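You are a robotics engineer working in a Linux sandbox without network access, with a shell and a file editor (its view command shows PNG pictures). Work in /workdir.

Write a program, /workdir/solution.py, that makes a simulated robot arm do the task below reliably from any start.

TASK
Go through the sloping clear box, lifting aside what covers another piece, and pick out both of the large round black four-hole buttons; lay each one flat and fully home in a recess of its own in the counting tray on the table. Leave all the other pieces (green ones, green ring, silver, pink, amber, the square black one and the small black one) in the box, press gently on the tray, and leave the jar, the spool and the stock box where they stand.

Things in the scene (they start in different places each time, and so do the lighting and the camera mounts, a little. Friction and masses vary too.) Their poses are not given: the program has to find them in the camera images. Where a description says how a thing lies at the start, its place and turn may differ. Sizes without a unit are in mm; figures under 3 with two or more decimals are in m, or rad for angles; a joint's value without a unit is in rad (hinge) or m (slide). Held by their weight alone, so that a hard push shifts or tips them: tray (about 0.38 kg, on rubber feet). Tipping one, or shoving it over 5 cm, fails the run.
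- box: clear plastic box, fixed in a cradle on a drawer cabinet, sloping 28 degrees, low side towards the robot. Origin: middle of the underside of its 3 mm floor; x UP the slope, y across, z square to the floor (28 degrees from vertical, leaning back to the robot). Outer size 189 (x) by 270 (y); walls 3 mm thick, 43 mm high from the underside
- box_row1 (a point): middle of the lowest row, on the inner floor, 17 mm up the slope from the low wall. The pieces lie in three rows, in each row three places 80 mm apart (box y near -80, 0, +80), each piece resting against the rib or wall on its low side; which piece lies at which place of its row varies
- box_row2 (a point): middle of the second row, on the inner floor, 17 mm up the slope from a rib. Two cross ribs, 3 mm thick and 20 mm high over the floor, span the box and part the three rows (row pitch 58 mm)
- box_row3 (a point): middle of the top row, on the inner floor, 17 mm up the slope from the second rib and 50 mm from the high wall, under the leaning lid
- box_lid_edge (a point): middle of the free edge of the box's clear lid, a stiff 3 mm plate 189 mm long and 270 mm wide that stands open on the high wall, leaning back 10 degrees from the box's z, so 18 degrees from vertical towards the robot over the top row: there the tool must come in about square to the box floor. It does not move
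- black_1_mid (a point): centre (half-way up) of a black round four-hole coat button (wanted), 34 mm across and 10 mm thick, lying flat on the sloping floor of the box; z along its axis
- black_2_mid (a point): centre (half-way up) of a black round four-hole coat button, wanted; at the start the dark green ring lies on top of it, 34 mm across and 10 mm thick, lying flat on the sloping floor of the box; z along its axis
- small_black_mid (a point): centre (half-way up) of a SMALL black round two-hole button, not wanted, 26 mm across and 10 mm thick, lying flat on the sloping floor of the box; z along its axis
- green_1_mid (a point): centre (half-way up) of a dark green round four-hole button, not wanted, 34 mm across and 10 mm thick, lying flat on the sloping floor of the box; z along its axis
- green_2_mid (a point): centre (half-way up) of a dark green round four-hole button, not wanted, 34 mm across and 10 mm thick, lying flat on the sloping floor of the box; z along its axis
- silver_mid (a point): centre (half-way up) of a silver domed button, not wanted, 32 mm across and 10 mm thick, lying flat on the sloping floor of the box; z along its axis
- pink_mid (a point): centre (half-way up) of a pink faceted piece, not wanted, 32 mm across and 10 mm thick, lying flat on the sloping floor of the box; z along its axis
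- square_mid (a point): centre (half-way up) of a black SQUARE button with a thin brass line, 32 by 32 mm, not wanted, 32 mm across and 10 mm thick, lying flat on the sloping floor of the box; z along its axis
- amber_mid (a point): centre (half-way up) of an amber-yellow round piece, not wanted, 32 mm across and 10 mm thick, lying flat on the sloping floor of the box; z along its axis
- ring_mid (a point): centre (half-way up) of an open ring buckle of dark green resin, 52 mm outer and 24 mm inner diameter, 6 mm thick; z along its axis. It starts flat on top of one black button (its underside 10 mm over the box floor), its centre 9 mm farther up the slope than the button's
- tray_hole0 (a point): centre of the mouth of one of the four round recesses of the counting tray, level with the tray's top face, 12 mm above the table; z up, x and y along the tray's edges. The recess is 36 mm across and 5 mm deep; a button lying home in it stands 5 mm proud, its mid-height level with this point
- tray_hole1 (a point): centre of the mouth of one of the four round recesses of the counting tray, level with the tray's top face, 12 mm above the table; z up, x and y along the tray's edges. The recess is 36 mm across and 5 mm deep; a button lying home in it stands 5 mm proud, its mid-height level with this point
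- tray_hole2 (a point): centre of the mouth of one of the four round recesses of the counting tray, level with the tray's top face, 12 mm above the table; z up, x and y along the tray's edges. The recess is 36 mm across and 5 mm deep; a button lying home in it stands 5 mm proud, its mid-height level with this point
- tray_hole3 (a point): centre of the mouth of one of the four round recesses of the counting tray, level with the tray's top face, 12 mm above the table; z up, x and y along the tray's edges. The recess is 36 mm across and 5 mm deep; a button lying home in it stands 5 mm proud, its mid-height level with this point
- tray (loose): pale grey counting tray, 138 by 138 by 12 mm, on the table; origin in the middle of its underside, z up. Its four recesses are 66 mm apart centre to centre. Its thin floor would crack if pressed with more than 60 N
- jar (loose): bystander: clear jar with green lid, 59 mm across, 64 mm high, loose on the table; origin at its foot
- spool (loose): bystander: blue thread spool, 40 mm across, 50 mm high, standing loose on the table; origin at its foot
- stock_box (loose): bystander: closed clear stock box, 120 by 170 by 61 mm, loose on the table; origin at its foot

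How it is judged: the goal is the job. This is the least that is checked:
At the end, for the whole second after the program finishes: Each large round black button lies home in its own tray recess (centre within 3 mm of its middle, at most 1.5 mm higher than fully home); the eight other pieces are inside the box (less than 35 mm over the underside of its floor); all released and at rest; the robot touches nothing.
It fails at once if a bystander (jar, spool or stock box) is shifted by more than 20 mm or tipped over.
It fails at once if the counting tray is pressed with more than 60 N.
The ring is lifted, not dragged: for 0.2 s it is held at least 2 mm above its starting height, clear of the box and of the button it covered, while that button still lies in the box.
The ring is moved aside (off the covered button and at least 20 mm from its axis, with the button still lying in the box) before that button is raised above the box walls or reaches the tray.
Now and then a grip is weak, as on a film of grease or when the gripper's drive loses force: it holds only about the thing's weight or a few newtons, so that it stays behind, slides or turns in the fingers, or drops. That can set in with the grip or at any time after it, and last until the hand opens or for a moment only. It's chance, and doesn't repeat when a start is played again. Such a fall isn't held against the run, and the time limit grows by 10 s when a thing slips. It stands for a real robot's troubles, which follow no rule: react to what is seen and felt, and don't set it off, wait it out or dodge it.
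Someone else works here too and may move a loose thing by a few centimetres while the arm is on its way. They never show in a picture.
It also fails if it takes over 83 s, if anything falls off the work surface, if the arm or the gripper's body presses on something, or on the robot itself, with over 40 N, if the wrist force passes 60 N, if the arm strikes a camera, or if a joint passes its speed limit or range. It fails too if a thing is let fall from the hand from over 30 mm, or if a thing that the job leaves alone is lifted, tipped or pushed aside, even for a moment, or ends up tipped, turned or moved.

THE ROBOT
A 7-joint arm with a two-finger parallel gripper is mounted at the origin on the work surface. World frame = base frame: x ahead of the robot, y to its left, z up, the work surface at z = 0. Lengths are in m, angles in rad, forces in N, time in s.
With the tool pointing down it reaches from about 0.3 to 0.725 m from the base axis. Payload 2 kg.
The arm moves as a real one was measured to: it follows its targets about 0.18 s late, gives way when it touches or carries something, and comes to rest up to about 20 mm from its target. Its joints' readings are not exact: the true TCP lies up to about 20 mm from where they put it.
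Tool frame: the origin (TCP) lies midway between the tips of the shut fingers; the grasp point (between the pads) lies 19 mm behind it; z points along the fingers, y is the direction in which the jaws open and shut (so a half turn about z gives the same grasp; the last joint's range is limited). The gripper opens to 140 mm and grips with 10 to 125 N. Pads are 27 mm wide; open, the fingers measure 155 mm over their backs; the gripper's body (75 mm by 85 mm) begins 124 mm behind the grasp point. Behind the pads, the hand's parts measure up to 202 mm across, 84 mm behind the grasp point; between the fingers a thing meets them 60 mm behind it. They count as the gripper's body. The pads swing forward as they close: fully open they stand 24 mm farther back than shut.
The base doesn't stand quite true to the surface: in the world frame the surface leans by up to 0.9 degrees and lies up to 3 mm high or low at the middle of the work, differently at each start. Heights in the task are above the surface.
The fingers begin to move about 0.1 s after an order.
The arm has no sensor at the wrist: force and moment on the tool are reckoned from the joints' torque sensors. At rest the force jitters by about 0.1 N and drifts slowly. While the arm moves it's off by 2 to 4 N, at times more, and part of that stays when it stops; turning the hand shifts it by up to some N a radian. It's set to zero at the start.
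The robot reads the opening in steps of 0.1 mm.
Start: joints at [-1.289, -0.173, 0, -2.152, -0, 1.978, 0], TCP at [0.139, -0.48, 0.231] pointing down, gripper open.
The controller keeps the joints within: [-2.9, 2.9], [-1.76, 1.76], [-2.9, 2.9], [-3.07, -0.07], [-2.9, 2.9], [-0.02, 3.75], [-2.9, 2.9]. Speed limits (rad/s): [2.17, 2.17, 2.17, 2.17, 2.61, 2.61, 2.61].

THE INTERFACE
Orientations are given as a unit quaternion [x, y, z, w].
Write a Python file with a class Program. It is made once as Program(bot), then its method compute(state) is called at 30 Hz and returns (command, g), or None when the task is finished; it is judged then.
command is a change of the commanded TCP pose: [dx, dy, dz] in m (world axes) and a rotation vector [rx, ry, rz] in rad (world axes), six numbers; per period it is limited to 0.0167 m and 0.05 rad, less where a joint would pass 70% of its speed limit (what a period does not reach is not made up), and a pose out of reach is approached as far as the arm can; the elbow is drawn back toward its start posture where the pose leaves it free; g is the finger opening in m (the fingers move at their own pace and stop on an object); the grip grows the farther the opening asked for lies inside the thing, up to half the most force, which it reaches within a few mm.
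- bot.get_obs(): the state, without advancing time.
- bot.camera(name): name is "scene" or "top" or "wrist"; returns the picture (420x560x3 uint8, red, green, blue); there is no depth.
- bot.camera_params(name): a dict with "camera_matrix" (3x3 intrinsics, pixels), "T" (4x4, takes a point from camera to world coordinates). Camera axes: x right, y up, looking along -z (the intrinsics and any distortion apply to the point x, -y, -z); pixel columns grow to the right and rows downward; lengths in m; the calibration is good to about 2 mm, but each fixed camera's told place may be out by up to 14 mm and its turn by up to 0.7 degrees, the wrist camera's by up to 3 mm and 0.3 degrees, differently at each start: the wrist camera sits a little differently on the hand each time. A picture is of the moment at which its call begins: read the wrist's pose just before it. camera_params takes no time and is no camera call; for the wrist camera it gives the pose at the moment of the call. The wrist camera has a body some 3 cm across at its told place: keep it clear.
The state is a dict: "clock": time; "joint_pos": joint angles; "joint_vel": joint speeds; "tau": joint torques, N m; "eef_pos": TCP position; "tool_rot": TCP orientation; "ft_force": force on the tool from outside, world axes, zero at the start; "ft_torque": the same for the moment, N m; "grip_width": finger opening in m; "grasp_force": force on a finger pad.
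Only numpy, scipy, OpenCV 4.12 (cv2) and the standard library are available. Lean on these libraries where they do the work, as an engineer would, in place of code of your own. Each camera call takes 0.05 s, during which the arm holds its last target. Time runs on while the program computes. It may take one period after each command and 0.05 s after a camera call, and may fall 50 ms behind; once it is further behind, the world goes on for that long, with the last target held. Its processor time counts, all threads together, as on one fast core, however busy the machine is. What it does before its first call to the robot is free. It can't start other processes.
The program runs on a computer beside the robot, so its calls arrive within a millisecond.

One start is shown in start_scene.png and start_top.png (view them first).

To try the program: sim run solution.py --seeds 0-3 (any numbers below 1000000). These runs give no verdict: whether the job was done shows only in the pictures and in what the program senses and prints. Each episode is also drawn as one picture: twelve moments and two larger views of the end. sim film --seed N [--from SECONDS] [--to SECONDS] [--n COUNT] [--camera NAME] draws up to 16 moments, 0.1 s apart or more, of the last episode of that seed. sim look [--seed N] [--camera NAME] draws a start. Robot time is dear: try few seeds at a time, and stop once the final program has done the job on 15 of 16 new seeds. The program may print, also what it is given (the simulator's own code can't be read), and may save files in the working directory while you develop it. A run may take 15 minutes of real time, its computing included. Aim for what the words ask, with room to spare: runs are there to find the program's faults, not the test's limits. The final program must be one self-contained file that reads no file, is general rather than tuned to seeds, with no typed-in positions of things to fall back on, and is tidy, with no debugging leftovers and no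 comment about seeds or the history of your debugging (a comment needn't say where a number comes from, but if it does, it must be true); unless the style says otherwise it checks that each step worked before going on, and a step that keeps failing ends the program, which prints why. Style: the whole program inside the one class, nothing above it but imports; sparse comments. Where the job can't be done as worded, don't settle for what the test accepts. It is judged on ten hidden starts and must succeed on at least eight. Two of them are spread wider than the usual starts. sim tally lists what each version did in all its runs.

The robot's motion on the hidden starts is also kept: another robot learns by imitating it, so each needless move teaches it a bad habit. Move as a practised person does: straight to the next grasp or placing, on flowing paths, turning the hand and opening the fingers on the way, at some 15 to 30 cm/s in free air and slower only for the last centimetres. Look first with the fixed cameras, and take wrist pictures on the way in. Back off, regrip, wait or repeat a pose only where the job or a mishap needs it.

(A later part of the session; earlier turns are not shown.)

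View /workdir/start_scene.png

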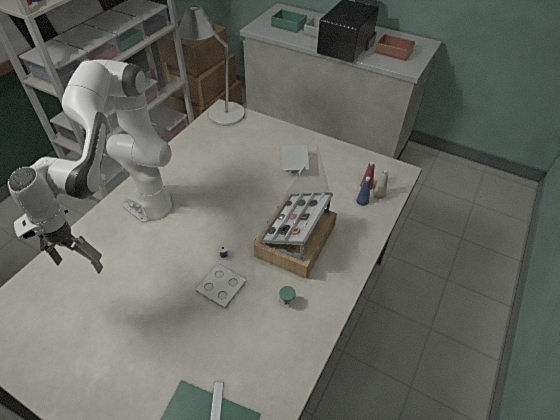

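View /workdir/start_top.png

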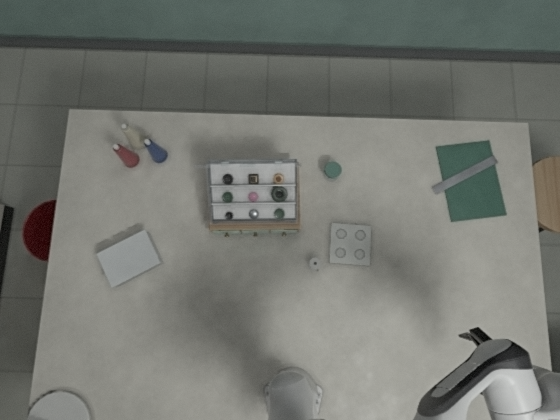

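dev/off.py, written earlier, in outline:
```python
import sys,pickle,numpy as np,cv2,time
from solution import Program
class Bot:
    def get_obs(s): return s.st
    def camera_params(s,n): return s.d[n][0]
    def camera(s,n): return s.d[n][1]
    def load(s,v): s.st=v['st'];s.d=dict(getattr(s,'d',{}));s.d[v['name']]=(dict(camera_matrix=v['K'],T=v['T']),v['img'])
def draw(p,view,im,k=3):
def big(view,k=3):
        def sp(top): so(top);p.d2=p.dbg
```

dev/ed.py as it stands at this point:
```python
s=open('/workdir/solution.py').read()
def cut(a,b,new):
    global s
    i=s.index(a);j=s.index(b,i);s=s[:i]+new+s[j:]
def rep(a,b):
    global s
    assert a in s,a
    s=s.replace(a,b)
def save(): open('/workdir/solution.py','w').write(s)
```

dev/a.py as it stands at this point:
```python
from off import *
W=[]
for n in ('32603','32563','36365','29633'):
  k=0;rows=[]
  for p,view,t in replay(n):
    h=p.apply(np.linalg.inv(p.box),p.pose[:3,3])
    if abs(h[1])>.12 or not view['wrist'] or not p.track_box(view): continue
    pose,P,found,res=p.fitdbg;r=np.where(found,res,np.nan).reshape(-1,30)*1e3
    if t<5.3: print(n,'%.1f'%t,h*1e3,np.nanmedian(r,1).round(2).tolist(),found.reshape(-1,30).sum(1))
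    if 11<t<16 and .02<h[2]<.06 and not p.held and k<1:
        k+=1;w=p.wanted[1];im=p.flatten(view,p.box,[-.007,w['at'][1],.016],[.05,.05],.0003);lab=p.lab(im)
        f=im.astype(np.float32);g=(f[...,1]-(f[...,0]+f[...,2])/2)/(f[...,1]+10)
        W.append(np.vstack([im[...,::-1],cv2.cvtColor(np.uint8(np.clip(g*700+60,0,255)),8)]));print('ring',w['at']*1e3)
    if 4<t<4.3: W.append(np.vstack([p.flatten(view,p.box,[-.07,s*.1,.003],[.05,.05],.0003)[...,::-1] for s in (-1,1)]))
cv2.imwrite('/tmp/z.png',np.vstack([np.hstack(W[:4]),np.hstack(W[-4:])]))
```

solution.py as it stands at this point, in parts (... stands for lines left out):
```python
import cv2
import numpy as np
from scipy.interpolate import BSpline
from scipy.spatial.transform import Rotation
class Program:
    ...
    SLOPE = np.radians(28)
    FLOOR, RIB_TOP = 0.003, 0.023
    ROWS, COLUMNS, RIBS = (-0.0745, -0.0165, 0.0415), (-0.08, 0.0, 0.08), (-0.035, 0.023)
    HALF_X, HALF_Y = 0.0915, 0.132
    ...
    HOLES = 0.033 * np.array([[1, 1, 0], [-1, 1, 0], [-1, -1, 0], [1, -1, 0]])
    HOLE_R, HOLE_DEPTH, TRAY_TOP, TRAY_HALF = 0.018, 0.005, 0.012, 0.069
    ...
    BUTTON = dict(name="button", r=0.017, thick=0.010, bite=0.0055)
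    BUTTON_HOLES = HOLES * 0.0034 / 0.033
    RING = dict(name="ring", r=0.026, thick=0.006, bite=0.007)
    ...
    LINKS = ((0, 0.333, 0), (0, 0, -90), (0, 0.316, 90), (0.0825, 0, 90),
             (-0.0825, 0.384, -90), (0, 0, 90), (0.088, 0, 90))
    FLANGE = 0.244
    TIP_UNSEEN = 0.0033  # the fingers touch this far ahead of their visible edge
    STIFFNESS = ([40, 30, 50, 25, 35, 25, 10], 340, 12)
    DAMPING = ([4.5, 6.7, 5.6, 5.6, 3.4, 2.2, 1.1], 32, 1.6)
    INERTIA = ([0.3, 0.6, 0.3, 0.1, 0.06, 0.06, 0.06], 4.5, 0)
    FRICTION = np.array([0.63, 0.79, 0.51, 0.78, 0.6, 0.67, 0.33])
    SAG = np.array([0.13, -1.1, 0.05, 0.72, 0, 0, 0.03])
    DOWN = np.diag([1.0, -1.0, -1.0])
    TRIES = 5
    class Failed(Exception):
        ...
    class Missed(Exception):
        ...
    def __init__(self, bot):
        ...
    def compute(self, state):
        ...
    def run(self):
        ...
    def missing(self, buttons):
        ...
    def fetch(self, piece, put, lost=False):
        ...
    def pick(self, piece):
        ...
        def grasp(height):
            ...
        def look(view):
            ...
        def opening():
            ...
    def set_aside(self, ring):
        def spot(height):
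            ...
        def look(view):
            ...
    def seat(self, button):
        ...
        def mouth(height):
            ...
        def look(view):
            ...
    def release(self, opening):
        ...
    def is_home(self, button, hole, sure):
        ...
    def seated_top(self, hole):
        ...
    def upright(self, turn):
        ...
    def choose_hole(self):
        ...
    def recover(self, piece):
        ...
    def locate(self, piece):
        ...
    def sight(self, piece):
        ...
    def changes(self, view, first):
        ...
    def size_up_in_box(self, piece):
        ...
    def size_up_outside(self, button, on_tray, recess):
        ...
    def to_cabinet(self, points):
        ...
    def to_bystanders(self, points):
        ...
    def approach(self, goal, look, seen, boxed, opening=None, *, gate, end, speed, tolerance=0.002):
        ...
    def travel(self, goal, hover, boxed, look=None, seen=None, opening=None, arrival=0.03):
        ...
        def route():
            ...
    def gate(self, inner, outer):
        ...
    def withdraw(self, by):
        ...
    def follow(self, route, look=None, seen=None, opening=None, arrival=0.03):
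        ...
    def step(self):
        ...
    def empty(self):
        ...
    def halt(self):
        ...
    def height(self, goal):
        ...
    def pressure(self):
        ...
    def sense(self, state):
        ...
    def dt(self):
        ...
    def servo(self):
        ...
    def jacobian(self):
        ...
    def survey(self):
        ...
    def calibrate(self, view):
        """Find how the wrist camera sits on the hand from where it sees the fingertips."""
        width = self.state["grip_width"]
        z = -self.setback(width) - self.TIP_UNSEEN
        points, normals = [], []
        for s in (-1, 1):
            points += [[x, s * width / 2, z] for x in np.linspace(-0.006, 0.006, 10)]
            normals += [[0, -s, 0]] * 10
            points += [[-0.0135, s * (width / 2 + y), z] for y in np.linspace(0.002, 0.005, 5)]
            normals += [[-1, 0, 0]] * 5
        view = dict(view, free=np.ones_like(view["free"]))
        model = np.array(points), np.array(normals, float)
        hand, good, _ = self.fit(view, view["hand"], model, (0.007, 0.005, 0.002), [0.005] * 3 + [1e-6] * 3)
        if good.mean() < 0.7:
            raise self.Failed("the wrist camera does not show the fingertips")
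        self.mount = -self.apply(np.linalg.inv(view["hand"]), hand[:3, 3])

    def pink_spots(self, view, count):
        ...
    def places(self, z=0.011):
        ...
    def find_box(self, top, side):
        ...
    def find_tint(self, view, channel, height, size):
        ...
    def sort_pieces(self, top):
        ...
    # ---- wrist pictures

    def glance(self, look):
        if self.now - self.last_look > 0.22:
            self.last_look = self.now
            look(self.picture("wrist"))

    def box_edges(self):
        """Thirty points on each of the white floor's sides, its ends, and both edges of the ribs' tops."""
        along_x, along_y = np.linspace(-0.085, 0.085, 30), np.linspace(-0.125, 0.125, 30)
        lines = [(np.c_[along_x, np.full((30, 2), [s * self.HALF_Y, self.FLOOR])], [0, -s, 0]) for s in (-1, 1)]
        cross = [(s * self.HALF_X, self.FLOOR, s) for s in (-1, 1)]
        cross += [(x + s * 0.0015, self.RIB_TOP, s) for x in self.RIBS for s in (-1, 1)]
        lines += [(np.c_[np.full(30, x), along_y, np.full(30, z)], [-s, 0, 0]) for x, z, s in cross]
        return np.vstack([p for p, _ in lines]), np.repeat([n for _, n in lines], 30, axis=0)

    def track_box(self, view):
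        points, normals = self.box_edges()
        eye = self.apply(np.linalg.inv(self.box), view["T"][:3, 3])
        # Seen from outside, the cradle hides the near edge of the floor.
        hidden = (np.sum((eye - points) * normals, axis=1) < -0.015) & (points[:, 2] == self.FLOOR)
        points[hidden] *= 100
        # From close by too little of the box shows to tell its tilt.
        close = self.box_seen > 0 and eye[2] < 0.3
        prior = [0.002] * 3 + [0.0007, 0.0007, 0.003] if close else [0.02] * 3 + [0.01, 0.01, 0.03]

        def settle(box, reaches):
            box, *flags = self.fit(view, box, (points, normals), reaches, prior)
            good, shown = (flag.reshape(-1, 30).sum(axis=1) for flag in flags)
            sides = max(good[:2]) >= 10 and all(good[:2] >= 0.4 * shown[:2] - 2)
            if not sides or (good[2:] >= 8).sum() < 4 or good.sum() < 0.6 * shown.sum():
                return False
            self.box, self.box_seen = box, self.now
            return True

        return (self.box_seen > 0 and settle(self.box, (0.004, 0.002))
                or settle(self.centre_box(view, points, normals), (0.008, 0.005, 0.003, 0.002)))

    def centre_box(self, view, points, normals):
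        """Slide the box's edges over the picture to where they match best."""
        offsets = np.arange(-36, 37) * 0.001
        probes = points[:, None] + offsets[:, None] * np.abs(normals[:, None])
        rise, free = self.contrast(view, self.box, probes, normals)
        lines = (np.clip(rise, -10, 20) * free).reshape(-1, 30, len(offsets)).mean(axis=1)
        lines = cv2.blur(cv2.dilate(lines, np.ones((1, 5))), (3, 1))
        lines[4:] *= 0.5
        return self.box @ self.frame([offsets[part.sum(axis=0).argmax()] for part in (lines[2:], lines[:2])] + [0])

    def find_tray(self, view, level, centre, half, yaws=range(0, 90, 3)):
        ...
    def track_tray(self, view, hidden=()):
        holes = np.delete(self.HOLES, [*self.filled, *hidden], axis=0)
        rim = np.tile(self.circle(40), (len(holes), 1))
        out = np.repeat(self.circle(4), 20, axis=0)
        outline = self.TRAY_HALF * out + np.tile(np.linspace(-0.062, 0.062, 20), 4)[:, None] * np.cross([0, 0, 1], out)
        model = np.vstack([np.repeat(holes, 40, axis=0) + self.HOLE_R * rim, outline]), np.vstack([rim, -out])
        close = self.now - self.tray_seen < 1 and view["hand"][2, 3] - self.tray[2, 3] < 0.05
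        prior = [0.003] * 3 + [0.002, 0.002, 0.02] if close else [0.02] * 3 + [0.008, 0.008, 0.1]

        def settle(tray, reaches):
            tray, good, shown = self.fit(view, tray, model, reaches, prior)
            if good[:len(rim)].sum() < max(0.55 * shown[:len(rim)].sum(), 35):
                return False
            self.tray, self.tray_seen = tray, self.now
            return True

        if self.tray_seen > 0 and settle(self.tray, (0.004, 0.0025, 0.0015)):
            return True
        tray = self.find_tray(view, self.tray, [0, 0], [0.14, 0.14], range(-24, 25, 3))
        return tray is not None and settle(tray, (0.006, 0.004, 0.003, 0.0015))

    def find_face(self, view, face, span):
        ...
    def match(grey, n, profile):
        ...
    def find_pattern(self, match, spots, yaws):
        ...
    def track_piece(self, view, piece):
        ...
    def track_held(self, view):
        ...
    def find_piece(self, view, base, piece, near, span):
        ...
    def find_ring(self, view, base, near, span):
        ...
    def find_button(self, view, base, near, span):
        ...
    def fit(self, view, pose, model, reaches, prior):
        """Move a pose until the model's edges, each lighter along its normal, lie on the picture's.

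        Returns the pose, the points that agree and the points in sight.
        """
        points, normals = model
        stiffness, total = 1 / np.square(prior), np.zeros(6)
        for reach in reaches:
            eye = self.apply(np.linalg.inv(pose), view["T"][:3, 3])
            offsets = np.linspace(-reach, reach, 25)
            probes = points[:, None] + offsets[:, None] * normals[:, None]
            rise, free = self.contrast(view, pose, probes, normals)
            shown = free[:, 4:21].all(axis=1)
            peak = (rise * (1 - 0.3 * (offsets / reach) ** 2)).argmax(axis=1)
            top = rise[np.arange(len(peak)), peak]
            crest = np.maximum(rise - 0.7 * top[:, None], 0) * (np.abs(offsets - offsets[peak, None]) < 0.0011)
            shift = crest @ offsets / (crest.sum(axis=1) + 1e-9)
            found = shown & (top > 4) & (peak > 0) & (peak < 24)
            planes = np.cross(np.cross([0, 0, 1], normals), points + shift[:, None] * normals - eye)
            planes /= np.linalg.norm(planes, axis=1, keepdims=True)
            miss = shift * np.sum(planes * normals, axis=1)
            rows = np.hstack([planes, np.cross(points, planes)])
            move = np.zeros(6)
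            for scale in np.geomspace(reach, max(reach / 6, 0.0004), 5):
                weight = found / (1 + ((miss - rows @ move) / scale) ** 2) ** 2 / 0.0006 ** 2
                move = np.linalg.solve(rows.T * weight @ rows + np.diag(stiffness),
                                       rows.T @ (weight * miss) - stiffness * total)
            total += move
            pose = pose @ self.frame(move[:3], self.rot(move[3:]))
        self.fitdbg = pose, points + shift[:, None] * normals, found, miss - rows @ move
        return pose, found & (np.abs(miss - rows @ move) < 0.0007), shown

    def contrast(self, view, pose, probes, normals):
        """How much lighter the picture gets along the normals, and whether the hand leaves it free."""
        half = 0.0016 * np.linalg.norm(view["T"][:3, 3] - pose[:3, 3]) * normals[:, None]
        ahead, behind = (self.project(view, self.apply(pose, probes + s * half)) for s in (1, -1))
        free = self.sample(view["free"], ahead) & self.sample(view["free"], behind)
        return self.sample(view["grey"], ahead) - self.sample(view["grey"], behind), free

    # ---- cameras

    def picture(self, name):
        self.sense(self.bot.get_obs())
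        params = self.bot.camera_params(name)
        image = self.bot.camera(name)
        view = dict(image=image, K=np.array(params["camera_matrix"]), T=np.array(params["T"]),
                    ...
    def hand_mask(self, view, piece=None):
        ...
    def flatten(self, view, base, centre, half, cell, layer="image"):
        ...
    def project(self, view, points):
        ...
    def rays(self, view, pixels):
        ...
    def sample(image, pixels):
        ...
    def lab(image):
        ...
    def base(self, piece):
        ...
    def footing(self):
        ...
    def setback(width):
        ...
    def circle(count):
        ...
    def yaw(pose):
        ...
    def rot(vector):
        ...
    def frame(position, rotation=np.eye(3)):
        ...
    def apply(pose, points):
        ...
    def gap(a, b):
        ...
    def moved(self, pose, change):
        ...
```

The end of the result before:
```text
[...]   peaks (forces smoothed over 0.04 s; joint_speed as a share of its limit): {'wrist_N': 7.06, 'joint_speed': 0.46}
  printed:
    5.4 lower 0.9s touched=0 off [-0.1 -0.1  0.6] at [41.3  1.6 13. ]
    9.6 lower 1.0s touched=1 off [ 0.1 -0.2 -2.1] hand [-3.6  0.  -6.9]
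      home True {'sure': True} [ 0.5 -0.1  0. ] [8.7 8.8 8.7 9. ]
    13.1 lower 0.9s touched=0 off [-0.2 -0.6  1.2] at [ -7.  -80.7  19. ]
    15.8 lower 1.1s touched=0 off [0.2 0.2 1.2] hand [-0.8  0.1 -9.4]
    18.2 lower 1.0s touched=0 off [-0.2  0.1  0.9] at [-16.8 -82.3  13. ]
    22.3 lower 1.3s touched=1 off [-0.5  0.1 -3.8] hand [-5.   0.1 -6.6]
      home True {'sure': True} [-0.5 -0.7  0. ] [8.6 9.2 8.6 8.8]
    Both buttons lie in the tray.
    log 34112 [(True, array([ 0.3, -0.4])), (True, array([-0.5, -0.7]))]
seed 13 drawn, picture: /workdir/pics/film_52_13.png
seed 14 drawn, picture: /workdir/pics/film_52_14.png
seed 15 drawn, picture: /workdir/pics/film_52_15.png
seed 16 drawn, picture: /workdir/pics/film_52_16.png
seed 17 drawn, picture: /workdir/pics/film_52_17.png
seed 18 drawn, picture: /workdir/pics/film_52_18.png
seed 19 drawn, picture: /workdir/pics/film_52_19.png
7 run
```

```bash
cd /workdir; cat > dev/a.py <<'E'
from off import *
from scipy.spatial.transform import Rotation as R
W=[]
for n,a,b in (('32096',3,5.3),('34112',16,18.3),('34112',3,5.4)):
  for p,view,t in replay(n):
    if not a<t<b: continue
    ok=p.track_box(view);h=p.apply(np.linalg.inv(p.box),p.pose[:3,3])
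    pose,P,found,res=p.fitdbg;r=np.where(found,res,np.nan).reshape(-1,30)*1e3
    print(n,ok,'%.1f'%t,h*1e3,p.box[:3,3]*1e3,R.from_matrix(p.box[:3,:3]).as_euler("ZYX",degrees=True),np.nanmedian(r,1).round(2).tolist(),found.reshape(-1,30).sum(1))
    im=big(view);draw(p,view,im);last=im
  W.append(last[:950,300:1500])
cv2.imwrite('/tmp/z.png',np.vstack(W[:2]))
E
python3 dev/a.py 2>/dev/null
```

View /tmp/z.png

```text
32096 True 3.2 [-21.4 -81.7 126.4] [600.2 139.6 165.5] [  1.9 -29.5  -0. ] [0.3, 0.14, -0.94, -0.35, 0.15, 0.68, 0.4, -0.19] [21 30 28 15 30 30 24 24]
32096 True 3.5 [ 15.7 -43.7 115.1] [601.9 143.  163.4] [  1.6 -30.1  -0.4] [1.62, 0.1, -0.07, -0.41, 0.14, 0.3, 0.29, -0.16] [21 29 27 12 30 30 26 25]
32096 True 3.8 [43.5 -8.2 91.6] [602.3 143.3 160.8] [  1.4 -30.2  -0.3] [0.04, -0.02, -0.11, -0.65, 0.1, 0.07, -0.06, -0.0] [26 28 26  9 30 30 30 30]
32096 True 4.0 [44.4  2.1 52.5] [600.2 142.7 162.8] [  1.5 -30.2  -0.3] [0.37, 0.09, -0.6, 0.53, -0.11, 0.13, 0.37, -0.3] [29 28 29  7 30 30 29 30]
32096 True 4.2 [45.1  3.4 35.5] [599.6 142.8 163. ] [  1.4 -30.2  -0.3] [0.19, 0.09, -0.61, 0.5, -0.11, 0.33, 0.43, -0.52] [29 28 30  7 30 30 30 30]
32096 True 4.5 [45.   0.5 27.8] [599.4 142.7 163. ] [  1.5 -30.2  -0.3] [0.16, 0.08, -0.76, 0.92, -0.24, 0.29, 0.51, -0.54] [29 28 29  6 30 30 30 30]
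32096 True 4.8 [45.  -1.4 23.4] [599.4 143.1 162.6] [  1.4 -30.2  -0.2] [0.16, 0.09, -0.68, 0.01, -0.2, 0.23, 0.57, -0.37] [29 29 30  7 30 30 30 30]
34112 True 16.0 [56.9  1.9  0.4] [601.9 160.2 159. ] [  0.6 -29.8   0.5] [-0.05, -0.09, nan, -0.82, 0.12, -0.05, -0.14, 0.1] [28 28  0  9 30 29 30 28]
34112 True 16.3 [57.3  2.1  4.4] [601.7 160.2 160. ] [  0.6 -29.8   0.5] [-0.0, 0.0, nan, -0.16, -0.05, -0.04, -0.05, -0.02] [25 28  0 10 30 30 29 29]
34112 True 16.5 [53.2 -2.8 43.7] [601.7 159.3 159.6] [  0.5 -29.8   0.5] [-0.03, 0.02, 1.0, -0.09, 1.64, 0.73, 0.23, 0.41] [28 29 22 10 30 30 30 30]
34112 False 16.8 [ 17.1 -41.2  69. ] [601.7 159.3 159.6] [  0.5 -29.8   0.5] [-0.28, 0.0, 0.0, 1.69, 0.14, 1.66, -0.04, 1.86] [22 28 23  9 30 14 25 13]
34112 True 17.0 [-10.3 -72.   65.4] [602.7 159.9 159.2] [  0.5 -29.8   0.5] [-1.49, 0.02, -0.18, 0.09, 0.25, 0.24, 0.05, 0.18] [15 28 30 10 30 30 18 17]
34112 True 17.3 [-16.1 -82.6  49.9] [604.1 161.6 158.5] [  0.6 -29.8   0.5] [-0.41, -0.14, -0.06, 0.19, 0.12, -0.11, -0.22, 0.07] [10 19 29 10 28 24 18 18]
34112 False 17.5 [-13.8 -84.1  34.1] [604.1 161.6 158.5] [  0.6 -29.8   0.5] [-0.07, -1.23, 0.06, nan, 0.02, 0.04, 0.01, -0.03] [10  3 27  0 27 23 15 15]
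34112 True 17.8 [-13.2 -83.9  24.1] [603.1 162.9 159. ] [  0.6 -29.8   0.5] [0.03, nan, 0.05, nan, -0.02, -0.03, -0.08, -0.01] [11  0 26  0 26 26 14 14]
34112 True 3.1 [ -52.3 -126.1  140.1] [604.3 158.2 160.6] [  0.7 -29.5   0.4] [0.13, -0.0, -0.15, 0.19, 0.46, 0.6, 0.03, 0.23] [28 11 25  9 27 23 17 14]
34112 False 3.4 [-15.  -76.1 126.5] [604.3 158.2 160.6] [  0.7 -29.5   0.4] [-0.12, -0.02, 0.03, 0.72, 0.23, 1.73, 0.23, 1.5] [17 29 23 15 30 20 23 18]
34112 False 3.6 [ 18.7 -37.2 114.4] [604.3 158.2 160.6] [  0.7 -29.5   0.4] [-0.08, -0.08, 0.44, 0.11, 0.71, 1.02, 0.65, 0.66] [24 28 27 12 30 30 27 27]
34112 True 3.9 [43.3  0.7 86.4] [604.  158.9 159.4] [  0.6 -29.6   0.4] [0.01, 0.02, -0.11, -0.29, 0.2, 0.27, -0.07, 0.06] [29 28 28  8 30 30 30 30]
34112 True 4.1 [46.2  1.9 70.7] [603.2 159.1 159.4] [  0.5 -29.7   0.5] [0.1, 0.03, -0.26, -0.09, 0.15, 0.11, 0.03, 0.09] [29 28 27  8 30 30 26 29]
34112 True 4.4 [45.   2.9 54.8] [603.2 159.6 158.8] [  0.6 -29.7   0.4] [0.01, 0.05, -0.05, -0.08, 0.19, 0.14, -0.1, -0.04] [29 29 28  7 30 30 30 30]
34112 True 4.6 [44.6  2.1 36.3] [602.9 159.9 158.8] [  0.6 -29.7   0.4] [0.07, 0.07, -0.3, -0.47, 0.14, 0.02, -0.1, -0.06] [28 29 30  7 30 30 28 26]
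34112 True 4.9 [45.3  2.2 26.2] [602.6 160.  158.7] [  0.6 -29.7   0.4] [0.1, 0.04, -0.2, -0.22, 0.16, -0.0, -0.04, 0.0] [25 28 30  7 30 30 30 30]
```

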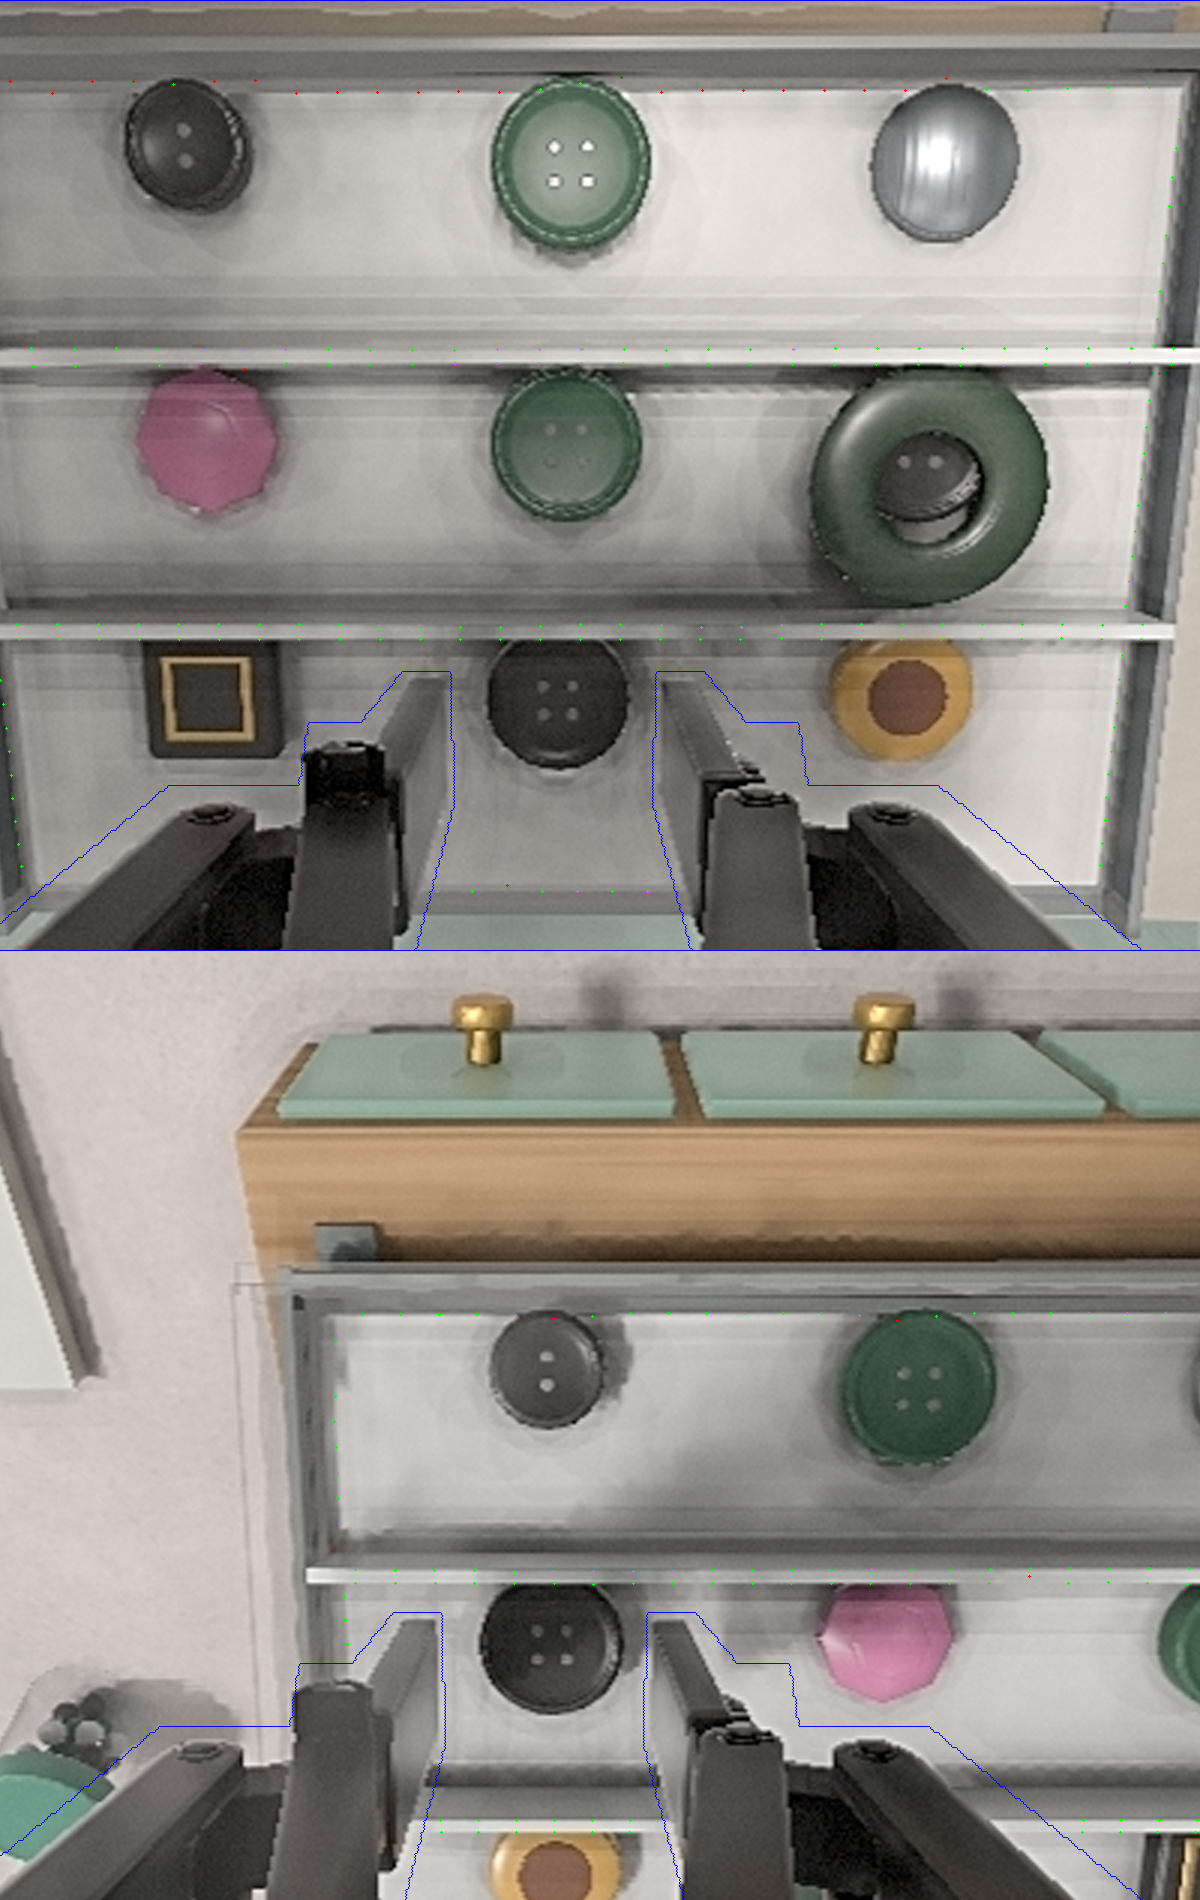

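```bash
cd /workdir; cat > dev/ev.py <<'E'
from off import *
import glob,os
from multiprocessing import Pool
def one(n):
    box=None;bs=-np.inf;out=[];seq='';last=None;lastheld=None
    for p,view,t in replay(n):
        if not view['wrist']: continue
        if box is None: box=p.box
        if p.held and p.held['name']=='button':
            if last: out.append(last);last=None;seq+='|'
            continue
        if p.pose[2,3]<.1 and np.linalg.norm(p.pose[:2,3]-box[:2,3])>.2: continue
        p.box,p.box_seen=box,bs;ok=p.track_box(view);box,bs=p.box,p.box_seen;seq+='B' if ok else 'b'
        if ok and not p.held:
            w=p.wanted[0] if not p.wanted[0]['left'] else p.wanted[2]
            x=41.5 if w is p.wanted[0] else -16.5
            at=p.find_button(view,p.box,np.array([x/1e3,w['at'][1],.013]),.02)
            if at is not None: last=(at[0]*1e3-x,p.apply(np.linalg.inv(p.box),view['hand'][:3,3])[2]*1e3-p.apply(np.linalg.inv(v0(p,view)),view['hand'][:3,3])[2]*1e3,p.dbg[1],p.dbg[2],p.dbg[3]*10,p.dbg[0]*10)
    return n,seq,np.array(out)
def v0(p,view): return p._b0
_r=replay
def replay(n):
    for p,view,t in _r(n):
        p._b0=p.box.copy();yield p,view,t
if __name__=='__main__':
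    ns=[os.path.basename(f)[:-4] for f in sorted(glob.glob('dev/runs/*.pkl'))];ns=[n for n in ns if n!='32098']
    A=[]
    for n,seq,o in Pool(4).map(one,ns): print(n,seq,o.round(1).tolist());A.append(o)
    A=np.vstack(A);print(A[:,0].mean().round(2),A[:,0].std().round(2))
E
OMP_NUM_THREADS=1 python3 dev/ev.py | tail -1
cd dev; python3 - <<'E'
from ed import *
cut("    def box_edges(","    def track_box",'''    def box_edges(self):
        """Thirty points on each of the white floor's sides and ends, and sixty along each rib's bright top."""
        along_x, along_y = np.linspace(-0.085, 0.085, 30), np.linspace(-0.125, 0.125, 30)
        lines = [(np.c_[along_x, np.full((30, 2), [s * self.HALF_Y, self.FLOOR])], [0, -s, 0]) for s in (-1, 1)]
        cross = [(s * self.HALF_X, 0, self.FLOOR, -s) for s in (-1, 1)]
        cross += [(x, y, self.RIB_TOP, 1) for x in self.RIBS for y in (-0.002, 0.002)]
        lines += [(np.c_[np.full(30, x), along_y + y, np.full(30, z)], [s, 0, 0]) for x, y, z, s in cross]
        points, normals = np.vstack([p for p, _ in lines]), np.repeat([n for _, n in lines], 30, axis=0)
        return points, normals, 0.003 * (points[:, 2] == self.RIB_TOP)

''')
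rep("points, normals = self.box_edges()\n        eye","model = points, normals, widths = self.box_edges()\n        eye")
rep("& (points[:, 2] == self.FLOOR)","& (widths == 0)")
rep("self.fit(view, box, (points, normals), reaches","self.fit(view, box, model, reaches")
rep("self.centre_box(view, points, normals)","self.centre_box(view, *model)")
rep("def centre_box(self, view, points, normals)","def centre_box(self, view, points, normals, widths)")
rep("self.contrast(view, self.box, probes, normals)","self.contrast(view, self.box, probes, normals, widths)")
rep("        lines[4:] *= 0.5\n","")
rep("(good[2:] >= 8).sum() < 4 or","min(good[4:]) < 6 or")
rep("settle(self.box, (0.004, 0.002))","settle(self.box, (0.005, 0.003, 0.002))")
rep("        points, normals = model\n","        points, normals, widths = model\n        trust = np.where(widths > 0, 3, 1) / 0.0006 ** 2\n")
rep("/ scale) ** 2) ** 2 / 0.0006 ** 2","/ scale) ** 2) ** 2 * trust")
rep("self.contrast(view, pose, probes, normals)","self.contrast(view, pose, probes, normals, widths)")
rep("np.array(points), np.array(normals, float)","np.array(points), np.array(normals, float), 0")
rep("np.vstack([rim, -out])","np.vstack([rim, -out]), 0")
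cut("    def contrast(","    # ---- cameras",'''    def contrast(self, view, pose, probes, normals, widths):
        """How much lighter the picture gets along the normals, and whether the hand leaves it free.

        Where a width is given, the picture has to get darker again that much farther on.
        """
        blur = 0.0016 * np.linalg.norm(view["T"][:3, 3] - pose[:3, 3])
        half = np.reshape(widths, (-1, 1, 1)) / 2
        pixels = [self.project(view, self.apply(pose, probes + (s * half + t * blur) * normals[:, None]))
                  for s in (-1, 1) for t in (-1, 1)]
        a, b, c, d = (self.sample(view["grey"], p) for p in pixels)
        rise = np.where(half[..., 0] > 0, np.sqrt(np.maximum(b - a, 0) * np.maximum(c - d, 0)), b - a)
        return rise, self.sample(view["free"], pixels[0]) & self.sample(view["free"], pixels[3])

''')
save()
E
cd ..; OMP_NUM_THREADS=1 python3 dev/ev.py
```

```text
-0.2 0.18
29633 bBBBBBBBBB|bBBBBBBBBBBBBBBBBBBBBBBBBBBBBB| [[-0.1, 0.4, 0.0, 1.0, 4.5, 7.3], [-0.2, -0.3, 0.1, 1.0, 6.0, 6.2]]
30979 BbBBBBBBB|bbbBBBbbbBbbbBbbBBBBBbbBBBB| [[-0.0, 0.3, 0.5, 1.1, 4.2, 8.5], [-0.2, -1.4, 0.6, 1.2, 6.3, 8.1]]
31713 bbBBBBBBB|bBBBBBBBBBBBBBBBBBBBBBBBBB| [[-0.3, -2.4, 0.4, 1.0, 3.5, 8.2], [-0.4, -0.1, 0.4, 1.0, 4.5, 8.4]]
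32096 bBBBBbBBb|bBBBBBBBBBBBbBbBbbBbbBBBBB| [[-0.2, 3.1, 0.4, 1.1, 4.1, 8.2], [-0.3, 0.4, 0.4, 1.1, 4.9, 8.0]]
32338 bbbBBbBBB|bbbBbBBBBBBBbbBBBBBbBBBBB| [[0.0, -0.2, 0.1, 1.0, 6.7, 7.3], [-0.1, 1.0, 0.2, 1.0, 7.5, 6.8]]
32353 bBBBBBBBB|bbbBBBBbbBBBBBBBBBBBBBBBb| [[-0.3, -0.3, 0.0, 1.0, 4.6, 8.3], [-0.3, 0.0, -0.0, 1.0, 5.3, 8.2]]
32563 BBBBBBbBB|bbBBBBBBBBBBbBBbBBBBBBBbBBBBBB| [[-0.2, -0.9, 0.2, 1.4, 2.8, 8.8], [-0.3, -0.5, 0.2, 1.3, 3.3, 8.4]]
32603 bbbBBBBBB|bBBBBBbbBBbBBBBBBBBBBBBBBBBbbb| [[-0.2, -1.1, 0.8, 1.2, 5.2, 8.2], [-0.3, -0.9, 0.7, 1.1, 5.7, 8.2]]
33572 BBBBBBBBB|bbBBBBBBBBbBBBBBBBBBBBBBB| [[0.1, 0.2, 0.0, 2.2, 6.8, 8.0], [-0.2, 0.1, 0.1, 1.9, 7.5, 6.5]]
34112 bBBBBBBBB|bbbBBbbbBBBBBBBBBBBBBBBBbB| [[-0.2, -0.3, 0.2, 0.8, 3.2, 8.6], [-0.2, -1.0, 0.2, 0.8, 4.3, 8.4]]
34415 bbBBBBBB|bbbBBBBBBBBBBBBBBBBBBBBB| [[-0.1, -0.8, 0.3, 0.5, 3.1, 8.4], [-0.3, -0.4, 0.4, 0.5, 3.0, 8.6]]
34475 BBBBBbBB|bbBBbBBBBBBbBBBBBBBBBBbbBB| [[-0.2, 0.6, 0.2, 2.1, 4.9, 8.6], [-0.2, -2.5, 0.2, 2.1, 5.6, 8.2]]
35430 bBBBBBBBB|bBBBBBBBBBBBBBBBBBBBBBBBBBB| [[-0.2, 0.0, 0.3, 1.1, 4.3, 8.3], [-0.3, -0.8, 0.2, 1.0, 4.3, 8.2]]
36163 bBBBBBBBb|bBBBBBBBBBbbBBBBBBbBBBBBBBbbB| [[-0.2, -0.4, 0.6, 1.6, 5.0, 8.4], [-0.3, -1.3, 0.5, 1.5, 6.4, 8.3]]
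36365 bbBBBBbBBB|bbbBBbBbbBBBbBBBBBBBBBBBbbbBB| [[-0.2, -0.4, 0.5, 1.5, 4.6, 8.1], [-0.2, -2.3, 0.5, 1.5, 4.6, 7.8]]
36693 bbbBBBBB|bBBBBBBBBBBBBBBbBBBBBBBBbBbBBBBB| [[-0.2, 0.4, 0.0, 1.9, 3.1, 8.5], [-0.2, -0.2, 0.1, 1.9, 3.5, 8.1]]
-0.19 0.1
```

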